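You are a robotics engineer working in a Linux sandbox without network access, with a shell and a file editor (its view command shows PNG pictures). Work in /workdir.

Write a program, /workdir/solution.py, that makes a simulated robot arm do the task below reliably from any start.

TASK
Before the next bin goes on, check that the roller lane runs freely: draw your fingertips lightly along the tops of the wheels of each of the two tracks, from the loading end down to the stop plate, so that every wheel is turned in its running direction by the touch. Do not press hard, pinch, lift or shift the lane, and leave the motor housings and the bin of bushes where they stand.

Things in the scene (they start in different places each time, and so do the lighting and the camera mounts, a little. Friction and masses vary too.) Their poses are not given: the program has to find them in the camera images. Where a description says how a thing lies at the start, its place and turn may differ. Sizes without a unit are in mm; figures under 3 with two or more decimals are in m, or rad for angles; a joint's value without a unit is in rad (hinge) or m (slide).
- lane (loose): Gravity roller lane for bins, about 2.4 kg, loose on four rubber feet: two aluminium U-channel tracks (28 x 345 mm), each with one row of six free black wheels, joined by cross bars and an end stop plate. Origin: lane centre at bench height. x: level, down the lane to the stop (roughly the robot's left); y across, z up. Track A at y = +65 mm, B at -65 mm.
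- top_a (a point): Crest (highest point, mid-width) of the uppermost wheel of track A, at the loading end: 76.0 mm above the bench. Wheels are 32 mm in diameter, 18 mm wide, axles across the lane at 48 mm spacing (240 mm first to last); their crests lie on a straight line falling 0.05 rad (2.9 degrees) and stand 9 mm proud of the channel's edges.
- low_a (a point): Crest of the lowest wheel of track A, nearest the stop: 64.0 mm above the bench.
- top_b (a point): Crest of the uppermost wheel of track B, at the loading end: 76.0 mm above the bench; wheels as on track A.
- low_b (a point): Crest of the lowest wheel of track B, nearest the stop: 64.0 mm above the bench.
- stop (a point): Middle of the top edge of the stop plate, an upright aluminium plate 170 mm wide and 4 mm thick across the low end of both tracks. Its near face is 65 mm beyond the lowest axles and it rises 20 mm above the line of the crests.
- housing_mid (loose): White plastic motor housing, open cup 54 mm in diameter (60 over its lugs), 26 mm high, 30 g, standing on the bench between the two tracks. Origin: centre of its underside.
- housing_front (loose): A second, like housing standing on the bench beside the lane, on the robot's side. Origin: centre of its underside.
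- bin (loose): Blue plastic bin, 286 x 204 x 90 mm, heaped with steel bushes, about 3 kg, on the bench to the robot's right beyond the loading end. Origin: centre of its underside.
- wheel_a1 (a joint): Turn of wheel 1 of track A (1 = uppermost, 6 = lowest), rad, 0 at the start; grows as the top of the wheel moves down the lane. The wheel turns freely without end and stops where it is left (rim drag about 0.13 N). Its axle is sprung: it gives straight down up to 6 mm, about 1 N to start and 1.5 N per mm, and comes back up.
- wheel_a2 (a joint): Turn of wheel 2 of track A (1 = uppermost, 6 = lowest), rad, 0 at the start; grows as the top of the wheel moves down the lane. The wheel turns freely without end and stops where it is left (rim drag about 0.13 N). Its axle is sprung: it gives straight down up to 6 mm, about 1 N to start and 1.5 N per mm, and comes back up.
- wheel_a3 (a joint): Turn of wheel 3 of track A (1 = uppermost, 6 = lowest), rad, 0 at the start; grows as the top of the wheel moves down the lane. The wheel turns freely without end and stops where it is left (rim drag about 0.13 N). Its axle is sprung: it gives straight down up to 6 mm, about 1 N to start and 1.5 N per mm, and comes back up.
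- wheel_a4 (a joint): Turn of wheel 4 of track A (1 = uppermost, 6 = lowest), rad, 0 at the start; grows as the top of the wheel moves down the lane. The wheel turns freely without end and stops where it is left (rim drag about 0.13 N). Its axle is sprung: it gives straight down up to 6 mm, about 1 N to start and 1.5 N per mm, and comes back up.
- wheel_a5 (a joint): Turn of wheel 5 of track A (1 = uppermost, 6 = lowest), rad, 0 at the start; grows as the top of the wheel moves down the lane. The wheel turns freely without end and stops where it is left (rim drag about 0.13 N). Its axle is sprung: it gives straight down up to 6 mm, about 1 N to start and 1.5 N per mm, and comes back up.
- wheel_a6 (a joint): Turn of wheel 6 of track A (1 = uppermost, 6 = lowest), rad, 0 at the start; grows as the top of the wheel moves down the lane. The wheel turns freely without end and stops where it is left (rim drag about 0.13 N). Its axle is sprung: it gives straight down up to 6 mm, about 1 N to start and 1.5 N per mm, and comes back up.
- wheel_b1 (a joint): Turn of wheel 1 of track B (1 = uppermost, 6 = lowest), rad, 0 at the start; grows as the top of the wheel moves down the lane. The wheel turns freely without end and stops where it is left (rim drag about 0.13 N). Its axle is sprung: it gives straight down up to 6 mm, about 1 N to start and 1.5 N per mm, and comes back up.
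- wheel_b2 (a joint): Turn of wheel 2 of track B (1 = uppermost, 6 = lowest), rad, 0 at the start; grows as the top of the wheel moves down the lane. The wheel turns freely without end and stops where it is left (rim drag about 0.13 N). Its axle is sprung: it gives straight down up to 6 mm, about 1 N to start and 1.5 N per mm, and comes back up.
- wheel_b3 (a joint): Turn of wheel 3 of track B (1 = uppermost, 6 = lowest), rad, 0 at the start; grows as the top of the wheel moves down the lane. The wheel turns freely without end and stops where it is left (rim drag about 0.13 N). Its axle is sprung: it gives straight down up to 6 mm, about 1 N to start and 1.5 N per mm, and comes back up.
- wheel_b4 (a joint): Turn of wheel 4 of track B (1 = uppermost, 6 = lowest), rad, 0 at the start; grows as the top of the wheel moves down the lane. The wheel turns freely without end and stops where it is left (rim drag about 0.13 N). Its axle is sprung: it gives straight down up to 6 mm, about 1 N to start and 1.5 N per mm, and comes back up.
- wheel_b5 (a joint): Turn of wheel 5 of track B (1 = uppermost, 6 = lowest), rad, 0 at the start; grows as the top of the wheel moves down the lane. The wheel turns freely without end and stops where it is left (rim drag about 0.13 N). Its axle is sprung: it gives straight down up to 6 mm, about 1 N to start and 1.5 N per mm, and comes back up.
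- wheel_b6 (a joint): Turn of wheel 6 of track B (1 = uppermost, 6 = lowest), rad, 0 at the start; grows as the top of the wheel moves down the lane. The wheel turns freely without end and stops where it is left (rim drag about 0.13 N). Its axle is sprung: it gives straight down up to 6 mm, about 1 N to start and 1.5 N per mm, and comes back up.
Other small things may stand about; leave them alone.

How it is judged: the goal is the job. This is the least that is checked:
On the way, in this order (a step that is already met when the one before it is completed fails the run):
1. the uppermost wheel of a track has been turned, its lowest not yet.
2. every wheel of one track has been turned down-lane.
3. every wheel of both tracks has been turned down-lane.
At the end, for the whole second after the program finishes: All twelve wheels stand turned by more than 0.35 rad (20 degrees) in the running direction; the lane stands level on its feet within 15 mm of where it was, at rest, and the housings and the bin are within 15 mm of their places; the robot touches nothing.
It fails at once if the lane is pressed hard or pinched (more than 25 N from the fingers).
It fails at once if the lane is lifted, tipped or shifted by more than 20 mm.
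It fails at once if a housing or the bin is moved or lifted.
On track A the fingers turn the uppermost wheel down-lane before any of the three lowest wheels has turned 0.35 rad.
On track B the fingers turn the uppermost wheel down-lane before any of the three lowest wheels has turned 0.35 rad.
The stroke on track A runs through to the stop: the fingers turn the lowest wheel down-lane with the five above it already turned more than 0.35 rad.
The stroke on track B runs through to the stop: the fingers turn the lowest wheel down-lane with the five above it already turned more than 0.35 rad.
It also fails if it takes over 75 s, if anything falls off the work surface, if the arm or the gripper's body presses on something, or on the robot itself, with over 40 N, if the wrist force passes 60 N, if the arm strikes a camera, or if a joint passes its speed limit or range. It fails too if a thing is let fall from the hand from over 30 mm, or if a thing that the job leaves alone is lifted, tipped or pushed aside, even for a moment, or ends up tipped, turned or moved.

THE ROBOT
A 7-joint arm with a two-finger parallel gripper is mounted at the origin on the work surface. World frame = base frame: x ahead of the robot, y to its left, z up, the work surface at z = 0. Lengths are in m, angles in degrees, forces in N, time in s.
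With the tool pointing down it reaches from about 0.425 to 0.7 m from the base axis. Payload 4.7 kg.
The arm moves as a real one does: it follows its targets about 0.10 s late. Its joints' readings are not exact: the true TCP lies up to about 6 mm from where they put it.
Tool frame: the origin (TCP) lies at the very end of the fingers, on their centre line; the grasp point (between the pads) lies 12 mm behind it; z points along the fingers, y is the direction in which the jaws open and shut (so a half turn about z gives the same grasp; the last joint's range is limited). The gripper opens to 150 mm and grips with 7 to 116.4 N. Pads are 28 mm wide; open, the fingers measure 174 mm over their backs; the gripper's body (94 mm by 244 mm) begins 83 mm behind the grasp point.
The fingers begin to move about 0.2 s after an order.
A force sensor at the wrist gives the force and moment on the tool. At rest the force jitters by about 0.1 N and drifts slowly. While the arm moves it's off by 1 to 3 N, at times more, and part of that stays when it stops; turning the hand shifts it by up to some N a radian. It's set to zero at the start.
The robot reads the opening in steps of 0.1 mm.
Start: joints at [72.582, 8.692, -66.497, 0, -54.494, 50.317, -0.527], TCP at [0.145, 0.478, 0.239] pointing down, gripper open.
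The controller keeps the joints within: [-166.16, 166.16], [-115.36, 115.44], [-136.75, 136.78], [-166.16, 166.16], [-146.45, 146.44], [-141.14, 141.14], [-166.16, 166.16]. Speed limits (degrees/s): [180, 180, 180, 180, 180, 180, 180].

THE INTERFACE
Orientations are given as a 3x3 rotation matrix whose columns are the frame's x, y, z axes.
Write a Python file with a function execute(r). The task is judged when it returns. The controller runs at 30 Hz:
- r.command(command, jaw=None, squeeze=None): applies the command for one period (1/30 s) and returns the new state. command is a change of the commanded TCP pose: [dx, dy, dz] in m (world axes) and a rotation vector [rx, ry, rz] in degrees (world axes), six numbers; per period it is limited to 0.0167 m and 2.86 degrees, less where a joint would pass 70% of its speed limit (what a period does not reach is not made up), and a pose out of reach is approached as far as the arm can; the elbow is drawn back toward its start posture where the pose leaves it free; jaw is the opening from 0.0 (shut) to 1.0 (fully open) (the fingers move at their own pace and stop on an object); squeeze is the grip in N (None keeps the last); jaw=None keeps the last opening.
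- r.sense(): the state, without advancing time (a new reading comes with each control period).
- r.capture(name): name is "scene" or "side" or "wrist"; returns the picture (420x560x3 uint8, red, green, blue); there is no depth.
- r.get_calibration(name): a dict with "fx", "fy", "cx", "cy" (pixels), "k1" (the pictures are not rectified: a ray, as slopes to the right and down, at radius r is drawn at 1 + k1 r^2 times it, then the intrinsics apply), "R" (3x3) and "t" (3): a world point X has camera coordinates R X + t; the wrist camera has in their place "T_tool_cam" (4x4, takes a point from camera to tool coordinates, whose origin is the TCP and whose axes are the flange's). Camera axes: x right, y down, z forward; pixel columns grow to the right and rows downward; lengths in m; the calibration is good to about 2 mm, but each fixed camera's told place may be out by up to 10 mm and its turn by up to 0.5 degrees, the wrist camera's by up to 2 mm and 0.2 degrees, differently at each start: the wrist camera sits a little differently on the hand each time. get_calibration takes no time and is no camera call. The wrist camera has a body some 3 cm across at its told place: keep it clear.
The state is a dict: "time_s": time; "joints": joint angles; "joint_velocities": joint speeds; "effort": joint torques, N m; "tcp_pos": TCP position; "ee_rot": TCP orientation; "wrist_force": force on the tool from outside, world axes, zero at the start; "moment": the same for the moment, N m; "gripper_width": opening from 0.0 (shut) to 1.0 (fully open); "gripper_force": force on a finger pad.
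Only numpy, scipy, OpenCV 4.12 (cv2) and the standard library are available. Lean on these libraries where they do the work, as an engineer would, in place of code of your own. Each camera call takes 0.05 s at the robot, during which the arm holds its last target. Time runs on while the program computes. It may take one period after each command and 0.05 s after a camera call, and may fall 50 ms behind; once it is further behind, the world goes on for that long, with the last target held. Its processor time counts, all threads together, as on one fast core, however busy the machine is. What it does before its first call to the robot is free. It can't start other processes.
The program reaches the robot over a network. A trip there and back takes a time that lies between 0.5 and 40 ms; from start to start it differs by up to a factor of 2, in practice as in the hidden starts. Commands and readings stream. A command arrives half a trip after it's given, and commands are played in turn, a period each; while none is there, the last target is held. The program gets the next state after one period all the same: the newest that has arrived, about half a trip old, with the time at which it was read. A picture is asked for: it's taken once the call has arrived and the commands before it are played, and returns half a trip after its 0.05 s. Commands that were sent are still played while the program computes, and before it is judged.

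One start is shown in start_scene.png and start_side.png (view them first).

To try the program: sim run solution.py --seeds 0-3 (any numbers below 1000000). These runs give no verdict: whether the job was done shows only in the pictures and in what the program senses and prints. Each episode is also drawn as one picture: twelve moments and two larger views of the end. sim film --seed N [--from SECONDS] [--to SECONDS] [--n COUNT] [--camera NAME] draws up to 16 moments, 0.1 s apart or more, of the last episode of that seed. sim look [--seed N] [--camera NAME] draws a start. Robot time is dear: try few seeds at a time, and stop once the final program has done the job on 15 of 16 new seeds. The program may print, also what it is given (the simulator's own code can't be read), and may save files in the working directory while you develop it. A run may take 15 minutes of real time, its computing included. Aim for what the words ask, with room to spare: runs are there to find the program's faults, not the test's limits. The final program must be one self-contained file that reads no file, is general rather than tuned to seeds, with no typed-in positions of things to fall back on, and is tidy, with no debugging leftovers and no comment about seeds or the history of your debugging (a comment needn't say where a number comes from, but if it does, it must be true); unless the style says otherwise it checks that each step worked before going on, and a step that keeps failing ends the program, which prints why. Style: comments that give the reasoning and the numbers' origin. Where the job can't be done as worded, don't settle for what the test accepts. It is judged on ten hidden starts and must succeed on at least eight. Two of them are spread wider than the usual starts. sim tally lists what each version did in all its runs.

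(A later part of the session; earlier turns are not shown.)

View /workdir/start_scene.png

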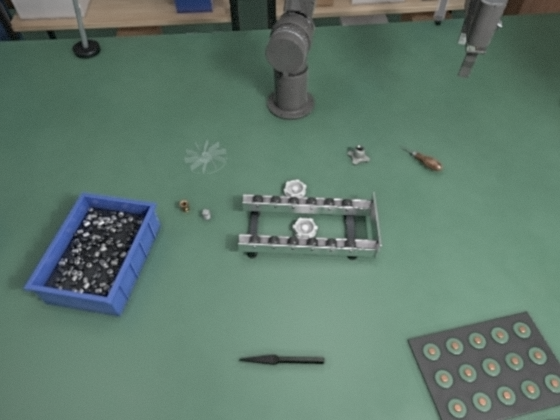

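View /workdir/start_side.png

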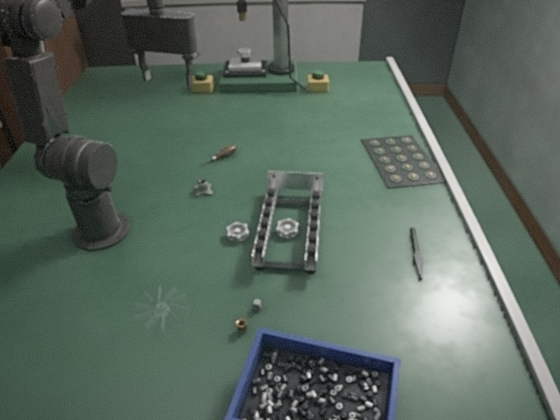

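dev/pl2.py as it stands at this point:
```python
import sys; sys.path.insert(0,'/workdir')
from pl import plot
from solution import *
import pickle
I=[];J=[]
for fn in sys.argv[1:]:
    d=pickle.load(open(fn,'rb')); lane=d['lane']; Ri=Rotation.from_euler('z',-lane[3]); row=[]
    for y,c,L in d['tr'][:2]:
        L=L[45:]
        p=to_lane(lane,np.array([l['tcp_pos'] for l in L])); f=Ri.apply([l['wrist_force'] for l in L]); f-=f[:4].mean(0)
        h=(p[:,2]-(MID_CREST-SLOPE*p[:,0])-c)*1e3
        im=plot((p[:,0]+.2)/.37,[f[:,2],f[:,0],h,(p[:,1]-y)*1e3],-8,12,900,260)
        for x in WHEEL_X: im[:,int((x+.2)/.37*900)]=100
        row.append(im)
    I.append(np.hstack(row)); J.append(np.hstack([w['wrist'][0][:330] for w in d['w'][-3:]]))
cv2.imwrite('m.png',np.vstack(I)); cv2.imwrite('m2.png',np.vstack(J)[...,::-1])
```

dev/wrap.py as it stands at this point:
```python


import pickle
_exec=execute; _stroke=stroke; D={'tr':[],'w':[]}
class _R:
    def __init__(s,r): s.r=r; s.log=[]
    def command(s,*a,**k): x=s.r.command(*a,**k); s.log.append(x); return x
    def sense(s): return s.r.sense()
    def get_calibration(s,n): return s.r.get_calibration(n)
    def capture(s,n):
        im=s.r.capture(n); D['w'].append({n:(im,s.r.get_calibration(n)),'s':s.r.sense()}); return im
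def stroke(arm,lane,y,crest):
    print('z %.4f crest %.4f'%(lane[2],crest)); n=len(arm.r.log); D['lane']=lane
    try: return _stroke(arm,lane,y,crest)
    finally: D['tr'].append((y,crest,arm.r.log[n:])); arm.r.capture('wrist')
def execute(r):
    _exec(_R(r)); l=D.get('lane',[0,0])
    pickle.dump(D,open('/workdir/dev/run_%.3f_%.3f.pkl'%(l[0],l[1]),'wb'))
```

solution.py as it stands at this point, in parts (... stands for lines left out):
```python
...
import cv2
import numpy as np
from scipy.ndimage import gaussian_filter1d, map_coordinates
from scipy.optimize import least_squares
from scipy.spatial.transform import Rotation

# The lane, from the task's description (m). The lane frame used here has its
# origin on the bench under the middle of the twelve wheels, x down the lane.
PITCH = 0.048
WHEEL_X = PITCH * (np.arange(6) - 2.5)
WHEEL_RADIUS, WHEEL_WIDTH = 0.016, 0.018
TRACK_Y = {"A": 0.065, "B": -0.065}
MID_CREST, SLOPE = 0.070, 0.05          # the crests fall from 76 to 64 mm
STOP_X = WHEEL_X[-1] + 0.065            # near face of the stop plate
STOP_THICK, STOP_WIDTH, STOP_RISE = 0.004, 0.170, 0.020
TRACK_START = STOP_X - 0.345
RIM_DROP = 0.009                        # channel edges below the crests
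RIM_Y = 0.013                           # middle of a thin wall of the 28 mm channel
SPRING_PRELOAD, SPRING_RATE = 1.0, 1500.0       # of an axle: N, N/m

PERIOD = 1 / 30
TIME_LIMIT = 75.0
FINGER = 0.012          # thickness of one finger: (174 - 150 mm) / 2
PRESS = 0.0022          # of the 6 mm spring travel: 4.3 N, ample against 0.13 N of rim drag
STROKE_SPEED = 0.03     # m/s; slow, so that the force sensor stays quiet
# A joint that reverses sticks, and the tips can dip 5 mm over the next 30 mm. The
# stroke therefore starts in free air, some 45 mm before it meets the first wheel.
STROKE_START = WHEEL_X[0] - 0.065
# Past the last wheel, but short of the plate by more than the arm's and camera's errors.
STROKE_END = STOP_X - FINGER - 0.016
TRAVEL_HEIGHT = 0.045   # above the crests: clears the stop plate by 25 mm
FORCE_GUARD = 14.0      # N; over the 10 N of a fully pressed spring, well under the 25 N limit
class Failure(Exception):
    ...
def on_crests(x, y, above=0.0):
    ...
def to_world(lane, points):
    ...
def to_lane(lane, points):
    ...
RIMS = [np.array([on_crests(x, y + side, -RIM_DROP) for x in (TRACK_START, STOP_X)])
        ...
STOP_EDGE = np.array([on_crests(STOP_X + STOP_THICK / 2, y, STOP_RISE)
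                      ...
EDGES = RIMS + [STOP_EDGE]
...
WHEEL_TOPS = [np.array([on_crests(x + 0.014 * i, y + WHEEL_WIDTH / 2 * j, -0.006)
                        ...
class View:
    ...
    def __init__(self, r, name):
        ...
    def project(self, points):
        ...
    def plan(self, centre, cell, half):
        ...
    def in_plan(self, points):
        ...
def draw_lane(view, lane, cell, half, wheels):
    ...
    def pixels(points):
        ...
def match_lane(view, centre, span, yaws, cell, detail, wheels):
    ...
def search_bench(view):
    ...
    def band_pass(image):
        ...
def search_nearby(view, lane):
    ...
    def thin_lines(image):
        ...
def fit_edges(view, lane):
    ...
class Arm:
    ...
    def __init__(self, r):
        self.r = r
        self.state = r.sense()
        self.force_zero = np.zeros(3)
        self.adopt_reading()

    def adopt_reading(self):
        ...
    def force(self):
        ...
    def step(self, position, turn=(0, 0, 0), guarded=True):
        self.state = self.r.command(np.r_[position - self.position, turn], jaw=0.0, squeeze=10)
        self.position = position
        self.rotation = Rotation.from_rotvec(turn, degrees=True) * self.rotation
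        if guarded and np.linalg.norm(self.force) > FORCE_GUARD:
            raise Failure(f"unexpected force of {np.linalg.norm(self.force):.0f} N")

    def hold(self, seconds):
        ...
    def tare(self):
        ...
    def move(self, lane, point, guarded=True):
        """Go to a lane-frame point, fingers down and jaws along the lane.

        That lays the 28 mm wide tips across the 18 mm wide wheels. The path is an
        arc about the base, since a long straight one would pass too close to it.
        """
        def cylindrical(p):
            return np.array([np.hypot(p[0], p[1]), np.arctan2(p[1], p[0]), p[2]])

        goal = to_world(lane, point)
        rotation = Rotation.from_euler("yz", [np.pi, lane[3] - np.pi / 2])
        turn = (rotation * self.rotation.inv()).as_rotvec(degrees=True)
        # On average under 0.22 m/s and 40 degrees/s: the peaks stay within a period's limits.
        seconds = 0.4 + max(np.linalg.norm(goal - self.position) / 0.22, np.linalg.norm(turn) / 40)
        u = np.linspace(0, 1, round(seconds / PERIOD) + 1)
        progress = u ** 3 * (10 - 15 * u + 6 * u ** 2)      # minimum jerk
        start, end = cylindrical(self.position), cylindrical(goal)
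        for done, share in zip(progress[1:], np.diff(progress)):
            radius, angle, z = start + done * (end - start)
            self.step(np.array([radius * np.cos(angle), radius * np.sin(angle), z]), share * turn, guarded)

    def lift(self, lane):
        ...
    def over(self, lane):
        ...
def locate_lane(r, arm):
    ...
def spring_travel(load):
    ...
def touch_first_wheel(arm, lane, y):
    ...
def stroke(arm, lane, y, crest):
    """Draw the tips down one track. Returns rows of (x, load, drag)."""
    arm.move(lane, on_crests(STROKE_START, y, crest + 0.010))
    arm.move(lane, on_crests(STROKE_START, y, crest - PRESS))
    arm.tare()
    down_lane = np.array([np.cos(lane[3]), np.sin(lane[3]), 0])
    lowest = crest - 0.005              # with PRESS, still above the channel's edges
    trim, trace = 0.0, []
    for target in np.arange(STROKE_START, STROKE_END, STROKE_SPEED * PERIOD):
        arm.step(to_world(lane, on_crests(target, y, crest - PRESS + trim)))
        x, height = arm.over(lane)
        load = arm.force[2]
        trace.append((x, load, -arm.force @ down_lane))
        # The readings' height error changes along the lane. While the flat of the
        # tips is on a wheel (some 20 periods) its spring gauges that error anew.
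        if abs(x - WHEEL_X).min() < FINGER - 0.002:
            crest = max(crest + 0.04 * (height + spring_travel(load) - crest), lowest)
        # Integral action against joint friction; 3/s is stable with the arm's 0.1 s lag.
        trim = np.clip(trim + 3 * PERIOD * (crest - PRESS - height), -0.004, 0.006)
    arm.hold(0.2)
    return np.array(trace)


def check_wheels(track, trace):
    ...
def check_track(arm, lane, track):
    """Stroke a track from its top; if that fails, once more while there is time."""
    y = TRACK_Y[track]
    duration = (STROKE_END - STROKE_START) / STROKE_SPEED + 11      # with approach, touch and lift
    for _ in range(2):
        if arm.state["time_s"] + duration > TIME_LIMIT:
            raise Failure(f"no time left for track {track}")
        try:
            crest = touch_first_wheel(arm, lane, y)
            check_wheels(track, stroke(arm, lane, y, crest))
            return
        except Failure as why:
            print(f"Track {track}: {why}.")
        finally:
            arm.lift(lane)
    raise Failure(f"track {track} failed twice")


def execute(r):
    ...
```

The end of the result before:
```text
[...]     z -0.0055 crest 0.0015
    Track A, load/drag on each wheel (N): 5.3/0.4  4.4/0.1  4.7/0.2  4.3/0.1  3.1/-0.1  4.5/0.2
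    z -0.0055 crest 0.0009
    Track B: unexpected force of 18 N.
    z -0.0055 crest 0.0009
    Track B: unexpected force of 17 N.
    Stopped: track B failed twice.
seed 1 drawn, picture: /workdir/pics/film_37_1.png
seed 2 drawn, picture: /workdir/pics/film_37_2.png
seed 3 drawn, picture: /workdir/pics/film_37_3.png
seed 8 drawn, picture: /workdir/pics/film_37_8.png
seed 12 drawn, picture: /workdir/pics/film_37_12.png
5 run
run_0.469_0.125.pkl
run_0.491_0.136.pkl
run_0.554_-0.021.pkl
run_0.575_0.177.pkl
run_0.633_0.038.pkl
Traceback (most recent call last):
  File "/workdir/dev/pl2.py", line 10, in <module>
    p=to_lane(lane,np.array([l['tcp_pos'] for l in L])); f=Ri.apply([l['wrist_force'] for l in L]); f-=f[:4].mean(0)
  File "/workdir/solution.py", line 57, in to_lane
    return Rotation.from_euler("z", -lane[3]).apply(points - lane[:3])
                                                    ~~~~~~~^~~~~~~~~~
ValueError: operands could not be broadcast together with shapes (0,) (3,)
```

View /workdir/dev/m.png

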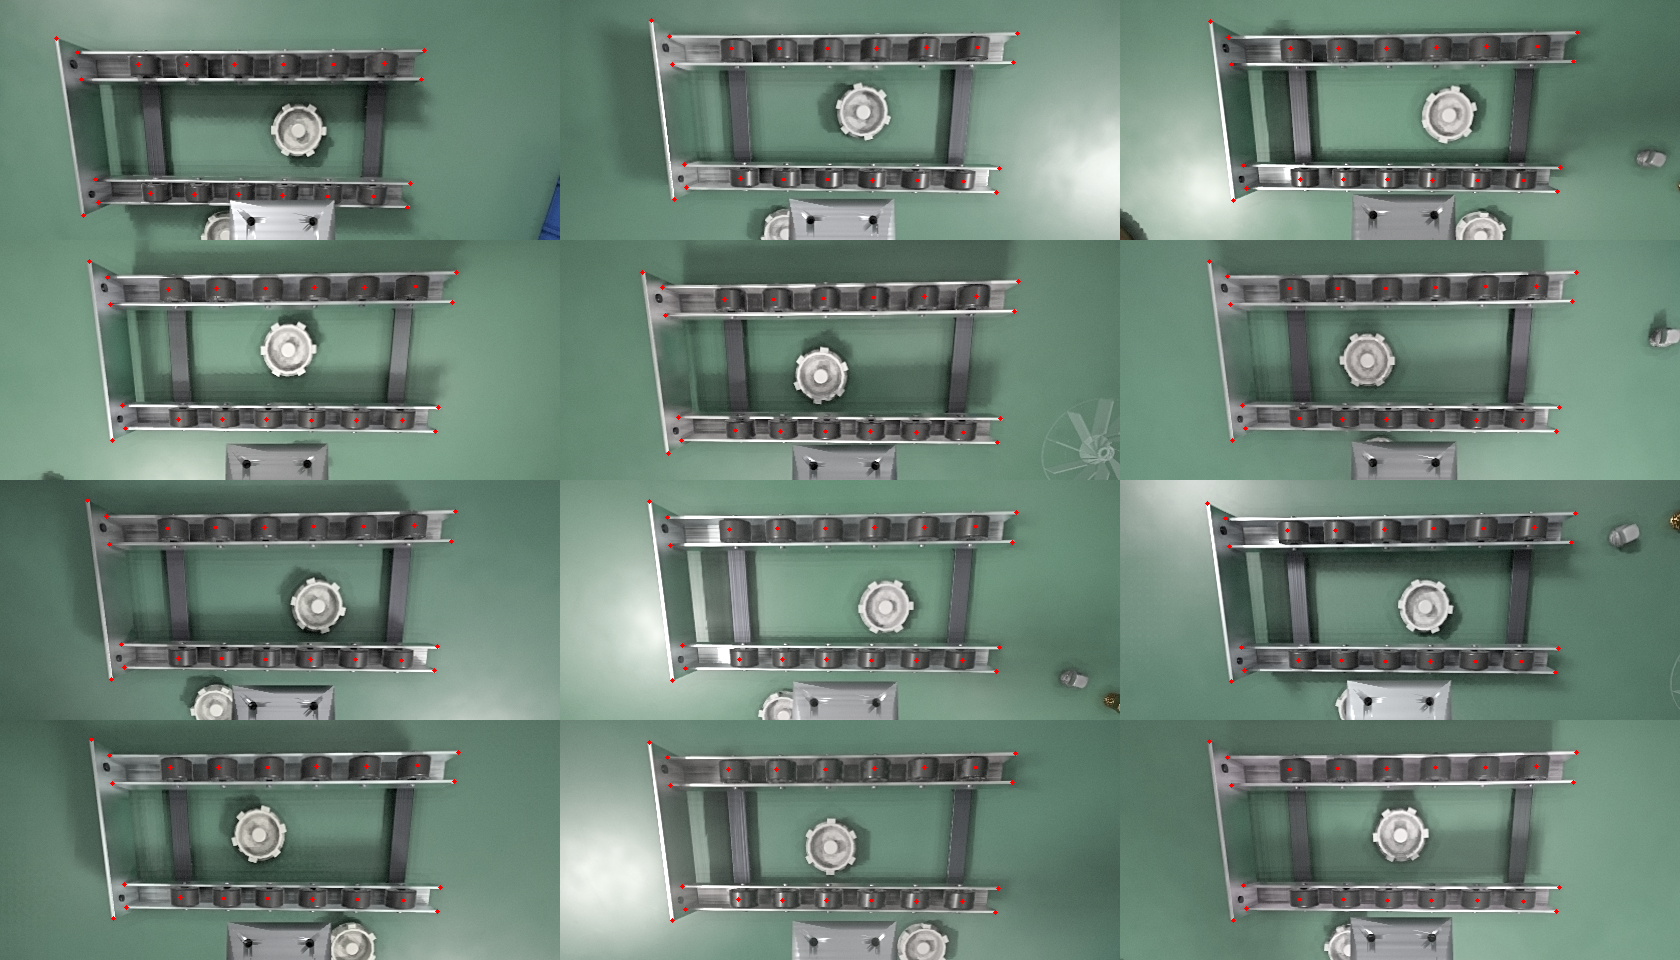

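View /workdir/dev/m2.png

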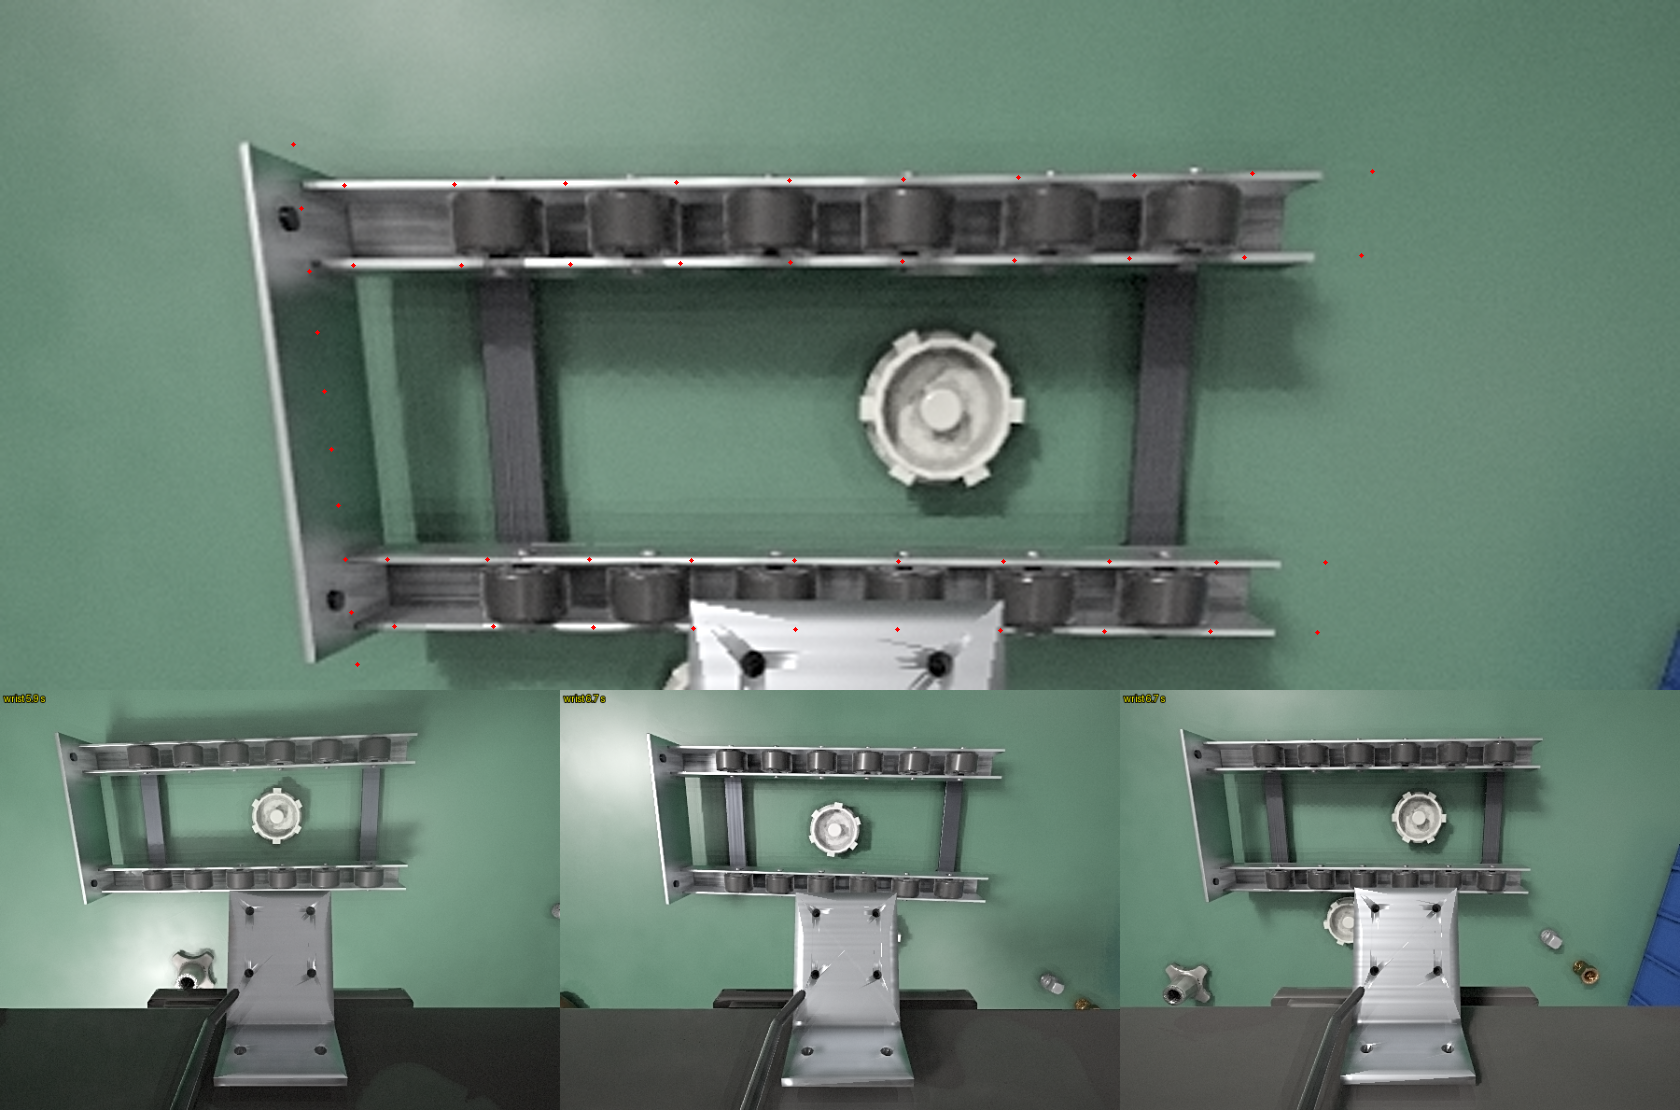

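```bash
cd /workdir/dev; python3 - <<'E'
import sys; sys.path.insert(0,'/workdir')
from solution import *
import pickle
np.set_printoptions(precision=1,suppress=True,linewidth=200)
for fn,k in (('run_0.469_0.125.pkl',1),('run_0.575_0.177.pkl',1),('run_0.491_0.136.pkl',2)):
    d=pickle.load(open(fn,'rb')); lane=d['lane']; y,c,L=d['tr'][k]; print(fn)
    for s in L[:26]:
        p=to_lane(lane,s['tcp_pos']); print('%.2f x %.0f h %.1f'%(s['time_s'],p[0]*1e3,(p[2]-on_crests(p[0],0)[2]-c)*1e3),Rotation.from_euler('z',-lane[3]).apply(s['wrist_force']),s['joint_velocities'])
E
```

```text
run_0.469_0.125.pkl
29.73 x -120 h 4.3 [ 1.   0.3 -0.2] [ 0.1 -1.7  3.5  0.  -1.5  4.5  0.1]
29.77 x -120 h 5.6 [0.4 0.7 0.4] [ 0.1 -1.5  2.8  0.  -1.2  3.   0. ]
29.80 x -120 h 6.7 [0.2 0.7 0.5] [ 0.1 -1.2  2.1  0.  -0.7  0.9  0.1]
29.83 x -120 h 7.5 [0.4 0.2 1. ] [-0.1 -0.7  1.8 -0.  -0.5  0.6 -0. ]
29.87 x -120 h 8.1 [0.7 0.3 0.4] [ 0.  -0.1  2.  -0.  -0.5  1.  -0. ]
29.90 x -120 h 8.6 [ 0.5  0.6 -0.1] [-0.1  0.3  2.3  0.  -0.1  1.2 -3.7]
29.93 x -120 h 9.2 [-0.3  0.1 -0.7] [-0.4  0.   3.2  0.  -0.2  1.8 -5.6]
29.97 x -121 h 10.1 [-0.3  0.4 -0.4] [-0.7 -0.   4.7  0.  -0.1  2.3 -7.7]
30.00 x -121 h 11.6 [ 0.3  0.3 -1.3] [-1.   0.3  6.7  0.  -0.   2.9 -9.7]
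30.03 x -122 h 13.2 [ 8.  -2.   0.1] [ -8.2   2.5   9.1   5.5   0.4   3.  -14.2]
30.07 x -126 h 14.1 [ 5.3 -1.8  0.9] [-16.7   5.2   9.5  -1.2   0.2   2.7 -18.6]
30.10 x -133 h 14.2 [ 1.8 -0.4 -0.5] [-20.4   6.9   9.1  -0.6  -0.1   3.9 -15. ]
30.13 x -140 h 13.7 [2.5 1.  1. ] [-20.3   7.9   8.8  -0.1   0.8   5.1 -14.5]
30.17 x -147 h 13.0 [ 2.1  0.4 -0.8] [-19.9   8.4   9.1   0.2   2.1   4.6 -15. ]
30.20 x -153 h 12.4 [2.1 0.1 0.8] [-19.5   8.2   9.4   0.1   2.7   4.1 -14.7]
30.23 x -160 h 11.9 [ 0.7 -0.1 -1.5] [-19.1   7.7   9.3   0.    2.7   3.9 -14.1]
30.27 x -167 h 11.6 [-0.2 -0.7 -1.8] [-18.7   7.    8.7  -0.1   2.5   3.6 -13. ]
30.30 x -173 h 11.2 [ 0.  -0.7 -1.2] [-18.4   6.3   7.6  -0.    2.2   3.3 -11.3]
30.33 x -179 h 10.8 [-0.9 -0.  -1.3] [-18.1   5.2   6.3   0.1   1.6   2.8  -9.5]
30.37 x -185 h 10.4 [-2.7  0.5  0.8] [-10.7   4.4   4.7 -10.2   1.2   1.9  -5. ]
30.40 x -191 h 10.0 [-15.8   6.8  -0.3] [-5.9  2.9  3.6  0.3  0.8  1.9 -5.5]
run_0.575_0.177.pkl
29.57 x -119 h 2.5 [ 1.7  0.5 -0.1] [-0.1  0.   2.9 -0.1 -1.5  3.7  0. ]
29.61 x -119 h 3.2 [ 1.2  0.4 -0.2] [-0.1 -0.4  2.  -0.1 -1.1  2.1  0. ]
29.64 x -119 h 3.8 [ 0.9  0.5 -0.6] [ 0.  -0.8  1.7  0.  -0.8  1.6  0. ]
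29.68 x -119 h 4.6 [ 1.1  0.7 -0.4] [ 0.1 -1.   1.7  0.  -0.5  1.  -0. ]
29.71 x -119 h 5.4 [1.9 0.4 0.3] [ 0.  -1.1  1.5 -0.  -0.4  0.7 -0. ]
29.74 x -119 h 6.2 [ 1.6 -0.1 -0. ] [-0.2 -1.1  1.4 -0.  -0.3  0.7 -3.5]
29.77 x -119 h 6.9 [ 1.7  0.6 -0.1] [-0.4 -0.9  1.3 -0.1 -0.3  0.9 -5.1]
29.81 x -120 h 7.6 [ 1.4  0.7 -0.2] [-0.6 -0.9  1.3  0.  -0.3  0.9 -7.1]
29.84 x -120 h 8.2 [1.  0.6 0.1] [-0.8 -0.7  1.3 -0.1 -0.3  0.9 -9.1]
29.88 x -120 h 8.8 [7.5 0.5 0.4] [ -5.6  -0.7   1.4   1.9  -0.4   1.  -11.6]
29.91 x -124 h 9.1 [ 6.2  0.7 -0.2] [-14.6  -0.5   1.4   0.4  -0.2   1.1 -16.6]
29.94 x -131 h 9.4 [2.  1.  1.1] [-19.5  -0.3   1.5  -0.7  -0.1   1.  -13.1]
29.98 x -139 h 9.5 [0.2 1.3 0.6] [-20.2  -0.2   1.4  -0.2  -0.1   1.  -14.1]
30.01 x -146 h 9.5 [0.2 0.4 1.6] [-20.   -0.2   1.4  -0.3  -0.1   1.1 -14.4]
30.04 x -154 h 9.6 [ 1.2 -0.3  0.8] [-19.7  -0.2   1.3  -0.   -0.2   1.  -14.2]
30.07 x -161 h 9.6 [2.3 0.2 0.1] [-19.6  -0.2   1.2   0.1  -0.2   1.  -13.5]
30.11 x -169 h 9.5 [ 2.6  0.4 -0.2] [-19.4  -0.1   1.1   0.1  -0.2   0.9 -12.4]
30.14 x -176 h 9.5 [ 2.1 -1.2  1. ] [-19.2  -0.    1.    0.   -0.2   0.9 -10.9]
30.18 x -183 h 9.4 [-0.5  0.3  1. ] [-13.2   0.1   0.7  -8.4  -0.2   0.6  -8.1]
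30.21 x -190 h 9.2 [-14.3   1.8  -0.1] [-6.7 -0.1  0.5 -6.5 -0.3  0.8 -7. ]
run_0.491_0.136.pkl
35.18 x -120 h 2.0 [-0.1  1.3 -0.5] [-0.  -1.2  2.9 -0.1 -1.8  4.4  0. ]
35.22 x -120 h 3.1 [-0.2  1.5  0.2] [-0.  -1.4  2.7  0.  -1.1  4.3  0. ]
35.25 x -120 h 4.1 [-0.3  1.3 -0.2] [ 0.  -1.3  2.3  0.  -0.8  3.2  0. ]
35.28 x -120 h 5.0 [0.2 1.2 0.1] [ 0.1 -0.9  1.9 -0.  -0.6  2.  -0.1]
35.32 x -120 h 5.8 [-0.1  0.4 -0.1] [-0.2 -0.5  2.   0.2 -0.3  1.5 -0. ]
35.35 x -120 h 6.4 [ 1.3  0.9 -0.1] [-1.4  0.1  2.4  0.1 -0.   1.8 -3.2]
35.38 x -121 h 7.0 [ 2.4 -0.  -0.6] [-3.8  0.2  2.9 -0.  -0.1  1.6 -5.1]
35.42 x -122 h 7.7 [ 3.1 -0.8 -0.3] [-6.4  0.1  3.9  0.1 -0.   2.8 -7.2]
35.45 x -125 h 8.7 [2.6 0.6 0.6] [-8.8 -0.1  5.4  0.   0.   4.1 -9.2]
35.48 x -129 h 10.2 [ 0.9 -0.2  1.3] [-11.    0.1   6.9  -0.1  -0.2   5.5 -11.2]
35.52 x -133 h 11.7 [0.4 1.2 2.3] [-13.2   1.8   8.1  -0.    0.2   3.1 -13. ]
35.55 x -138 h 12.6 [ 0.7 -0.6  1. ] [-14.8   4.5   9.2  -0.1   0.5   1.7 -14.3]
35.58 x -143 h 12.9 [0.8 0.8 1.3] [-16.1   5.7   8.4  -0.1   0.    2.2 -15.2]
35.62 x -149 h 12.7 [-0.6  0.6  0.8] [-16.8   6.5   8.2  -0.    0.7   4.9 -15.8]
35.65 x -155 h 12.2 [-0.7  0.8  0.6] [-16.7   6.8   8.2  -0.    1.7   5.6 -15.6]
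35.68 x -161 h 11.8 [-0.9  0.2  1.3] [-16.4   6.5   8.   -0.    1.9   4.6 -14.9]
35.72 x -166 h 11.4 [-0.3  0.9  1. ] [-16.1   6.1   7.6   0.    2.1   3.3 -13.8]
35.75 x -172 h 11.1 [-1.  -0.4  0.2] [-15.8   5.4   7.    0.1   2.1   2.9 -12.2]
35.78 x -178 h 10.9 [-0.5  0.2  1.1] [-15.5   4.6   5.9  -0.    1.7   2.4 -10.3]
35.82 x -183 h 10.6 [-0.5 -0.5  0.3] [-15.3   3.7   4.7  -0.    1.4   2.   -8.2]
35.85 x -188 h 10.4 [-1.4  0.4  0.1] [-10.4   3.    3.4  -7.    0.8   1.4  -4.9]
35.88 x -194 h 9.9 [-5.6  2.6 -0.2] [ -0.1   2.1   1.8 -17.6   0.8   1.5  -0.4]
35.92 x -194 h 10.0 [-0.9  1.8  1.5] [-0.2  0.9  1.5  8.   0.4  0.9 -2.8]
35.95 x -191 h 10.1 [-1.8  2.1  1.8] [ 2.   0.7  0.7  9.5  0.5  0.1 -2.1]
35.98 x -190 h 10.0 [-0.8  1.3  0.7] [ 5.6  0.7 -0.2 -8.2  0.4  0.  -1.5]
36.02 x -189 h 9.9 [-2.1  2.3 -0.8] [ 2.3  0.3  0.1  7.   0.3  0.4 -0.9]
```

```bash
cd /workdir; python3 - <<'E'
s=open('solution.py').read()
def rep(a,b):
    global s
    assert s.count(a)==1,a
    s=s.replace(a,b)
a=s.index('        # On average under 0.22'); b=s.index('        u = np.linspace(0, 1, round')
s=s[:a]+'''        # A minimum-jerk move peaks at an acceleration of 5.77 distance / time^2.
        seconds = max(np.sqrt(5.77 * np.linalg.norm(goal - self.position) / ACCELERATION),
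                      np.linalg.norm(turn) / TURN_RATE, 0.4)
'''+s[b:]
rep("      # minimum jerk\n","\n")
rep("TIME_LIMIT = 75.0\n","""TIME_LIMIT = 75.0
ACCELERATION = 0.25     # m/s^2; braked much harder, the base joint coasts on and is caught with a jolt
TURN_RATE = 40.0        # degrees/s on average: the peak stays under 2.86 degrees a period
""")
rep("STROKE_SPEED = 0.03     #","STROKE_SPEED = 0.035    #")
rep("(some 20 periods)","(some 17 periods)")
rep("crest + 0.04 *","crest + 0.05 *")
rep("STROKE_SPEED + 11 ","STROKE_SPEED + 12 ")
rep("WHEEL_RADIUS, WHEEL_WIDTH = 0.016, 0.018","WHEEL_WIDTH = 0.018")
rep("        self.force_zero = np.zeros(3)\n","        self.force_zero = np.zeros(3)\n        self.overloads = 0\n")
rep("""        if guarded and np.linalg.norm(self.force) > FORCE_GUARD:
""","""        # A jolt of the hand's own mass lasts one reading; a contact lasts longer.
        self.overloads = self.overloads + 1 if np.linalg.norm(self.force) > FORCE_GUARD else 0
        if guarded and self.overloads >= 2:
""")
open('solution.py','w').write(s)
E
sed -i 's/L=L\[45:\]/L=L[60:]/' dev/pl2.py
sed -i 's/    _exec(_R(r)); l=/    rr=_R(r); _exec(rr); print("raw peak %.1f"%max(np.linalg.norm(x["wrist_force"]) for x in rr.log)); l=/' dev/wrap.py
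mv dev/run_* dev/old; cat solution.py dev/wrap.py > dev/s.py; sim run dev/s.py --seeds 7,8,9,12 | grep -v -e printed -e 'Lane seen'; cd dev; ls run_*; rm m.png m2.png; python3 pl2.py run_*
```

View /workdir/dev/m.png

View /workdir/dev/m2.png

```text
seed 7: ran (47.61 s, 0.23 s of it while the program computed)
  peaks (forces smoothed over 0.04 s; joint_speed as a share of its limit): {'wrist_N': 5.75, 'joint_speed': 0.2}
    z -0.0061 crest 0.0022
    Track A, load/drag on each wheel (N): 4.5/-0.1  3.6/-0.1  3.5/-0.1  3.9/-0.1  3.8/0.0  3.5/-0.1
    z -0.0061 crest 0.0017
    Track B, load/drag on each wheel (N): 4.8/0.3  4.7/0.0  4.1/0.5  3.4/0.2  3.6/0.2  3.2/0.0
    The lane runs freely: all twelve wheels were felt and none dragged.
    raw peak 6.0
seed 8: ran (47.59 s, 0.23 s of it while the program computed)
  peaks (forces smoothed over 0.04 s; joint_speed as a share of its limit): {'wrist_N': 6.59, 'joint_speed': 0.17}
    z -0.0064 crest 0.0018
    Track A, load/drag on each wheel (N): 4.1/0.1  3.1/0.0  3.8/0.1  3.7/0.2  4.0/0.3  3.8/0.3
    z -0.0064 crest 0.0014
    Track B, load/drag on each wheel (N): 3.6/0.7  2.8/0.3  4.2/0.6  3.7/0.4  4.5/0.5  4.0/0.2
    The lane runs freely: all twelve wheels were felt and none dragged.
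    raw peak 7.5
seed 9: ran (48.38 s, 0.23 s of it while the program computed)
  peaks (forces smoothed over 0.04 s; joint_speed as a share of its limit): {'wrist_N': 5.99, 'joint_speed': 0.21}
    z -0.0057 crest 0.0010
    Track A, load/drag on each wheel (N): 4.6/0.4  5.3/0.2  5.1/0.1  4.6/0.4  4.7/-0.2  4.6/0.1
    z -0.0057 crest 0.0004
    Track B, load/drag on each wheel (N): 5.4/0.5  5.1/0.5  4.6/0.5  4.6/0.3  4.5/0.2  5.0/0.6
    The lane runs freely: all twelve wheels were felt and none dragged.
    raw peak 6.5
seed 12: ran (47.88 s, 0.22 s of it while the program computed)
  peaks (forces smoothed over 0.04 s; joint_speed as a share of its limit): {'wrist_N': 5.53, 'joint_speed': 0.19}
    z -0.0053 crest 0.0014
    Track A, load/drag on each wheel (N): 5.0/0.3  4.9/0.6  4.6/0.2  3.6/0.2  3.8/-0.0  4.2/0.1
    z -0.0053 crest 0.0010
    Track B, load/drag on each wheel (N): 5.1/-0.0  5.1/0.1  4.5/-0.1  3.5/-0.0  4.0/0.3  4.3/0.2
    The lane runs freely: all twelve wheels were felt and none dragged.
    raw peak 6.9
seed 7 drawn, picture: /workdir/pics/film_41_7.png
seed 8 drawn, picture: /workdir/pics/film_41_8.png
seed 9 drawn, picture: /workdir/pics/film_41_9.png
seed 12 drawn, picture: /workdir/pics/film_41_12.png
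4 run
run_0.469_0.125.pkl
run_0.573_-0.048.pkl
run_0.575_0.176.pkl
run_0.595_-0.016.pkl
```

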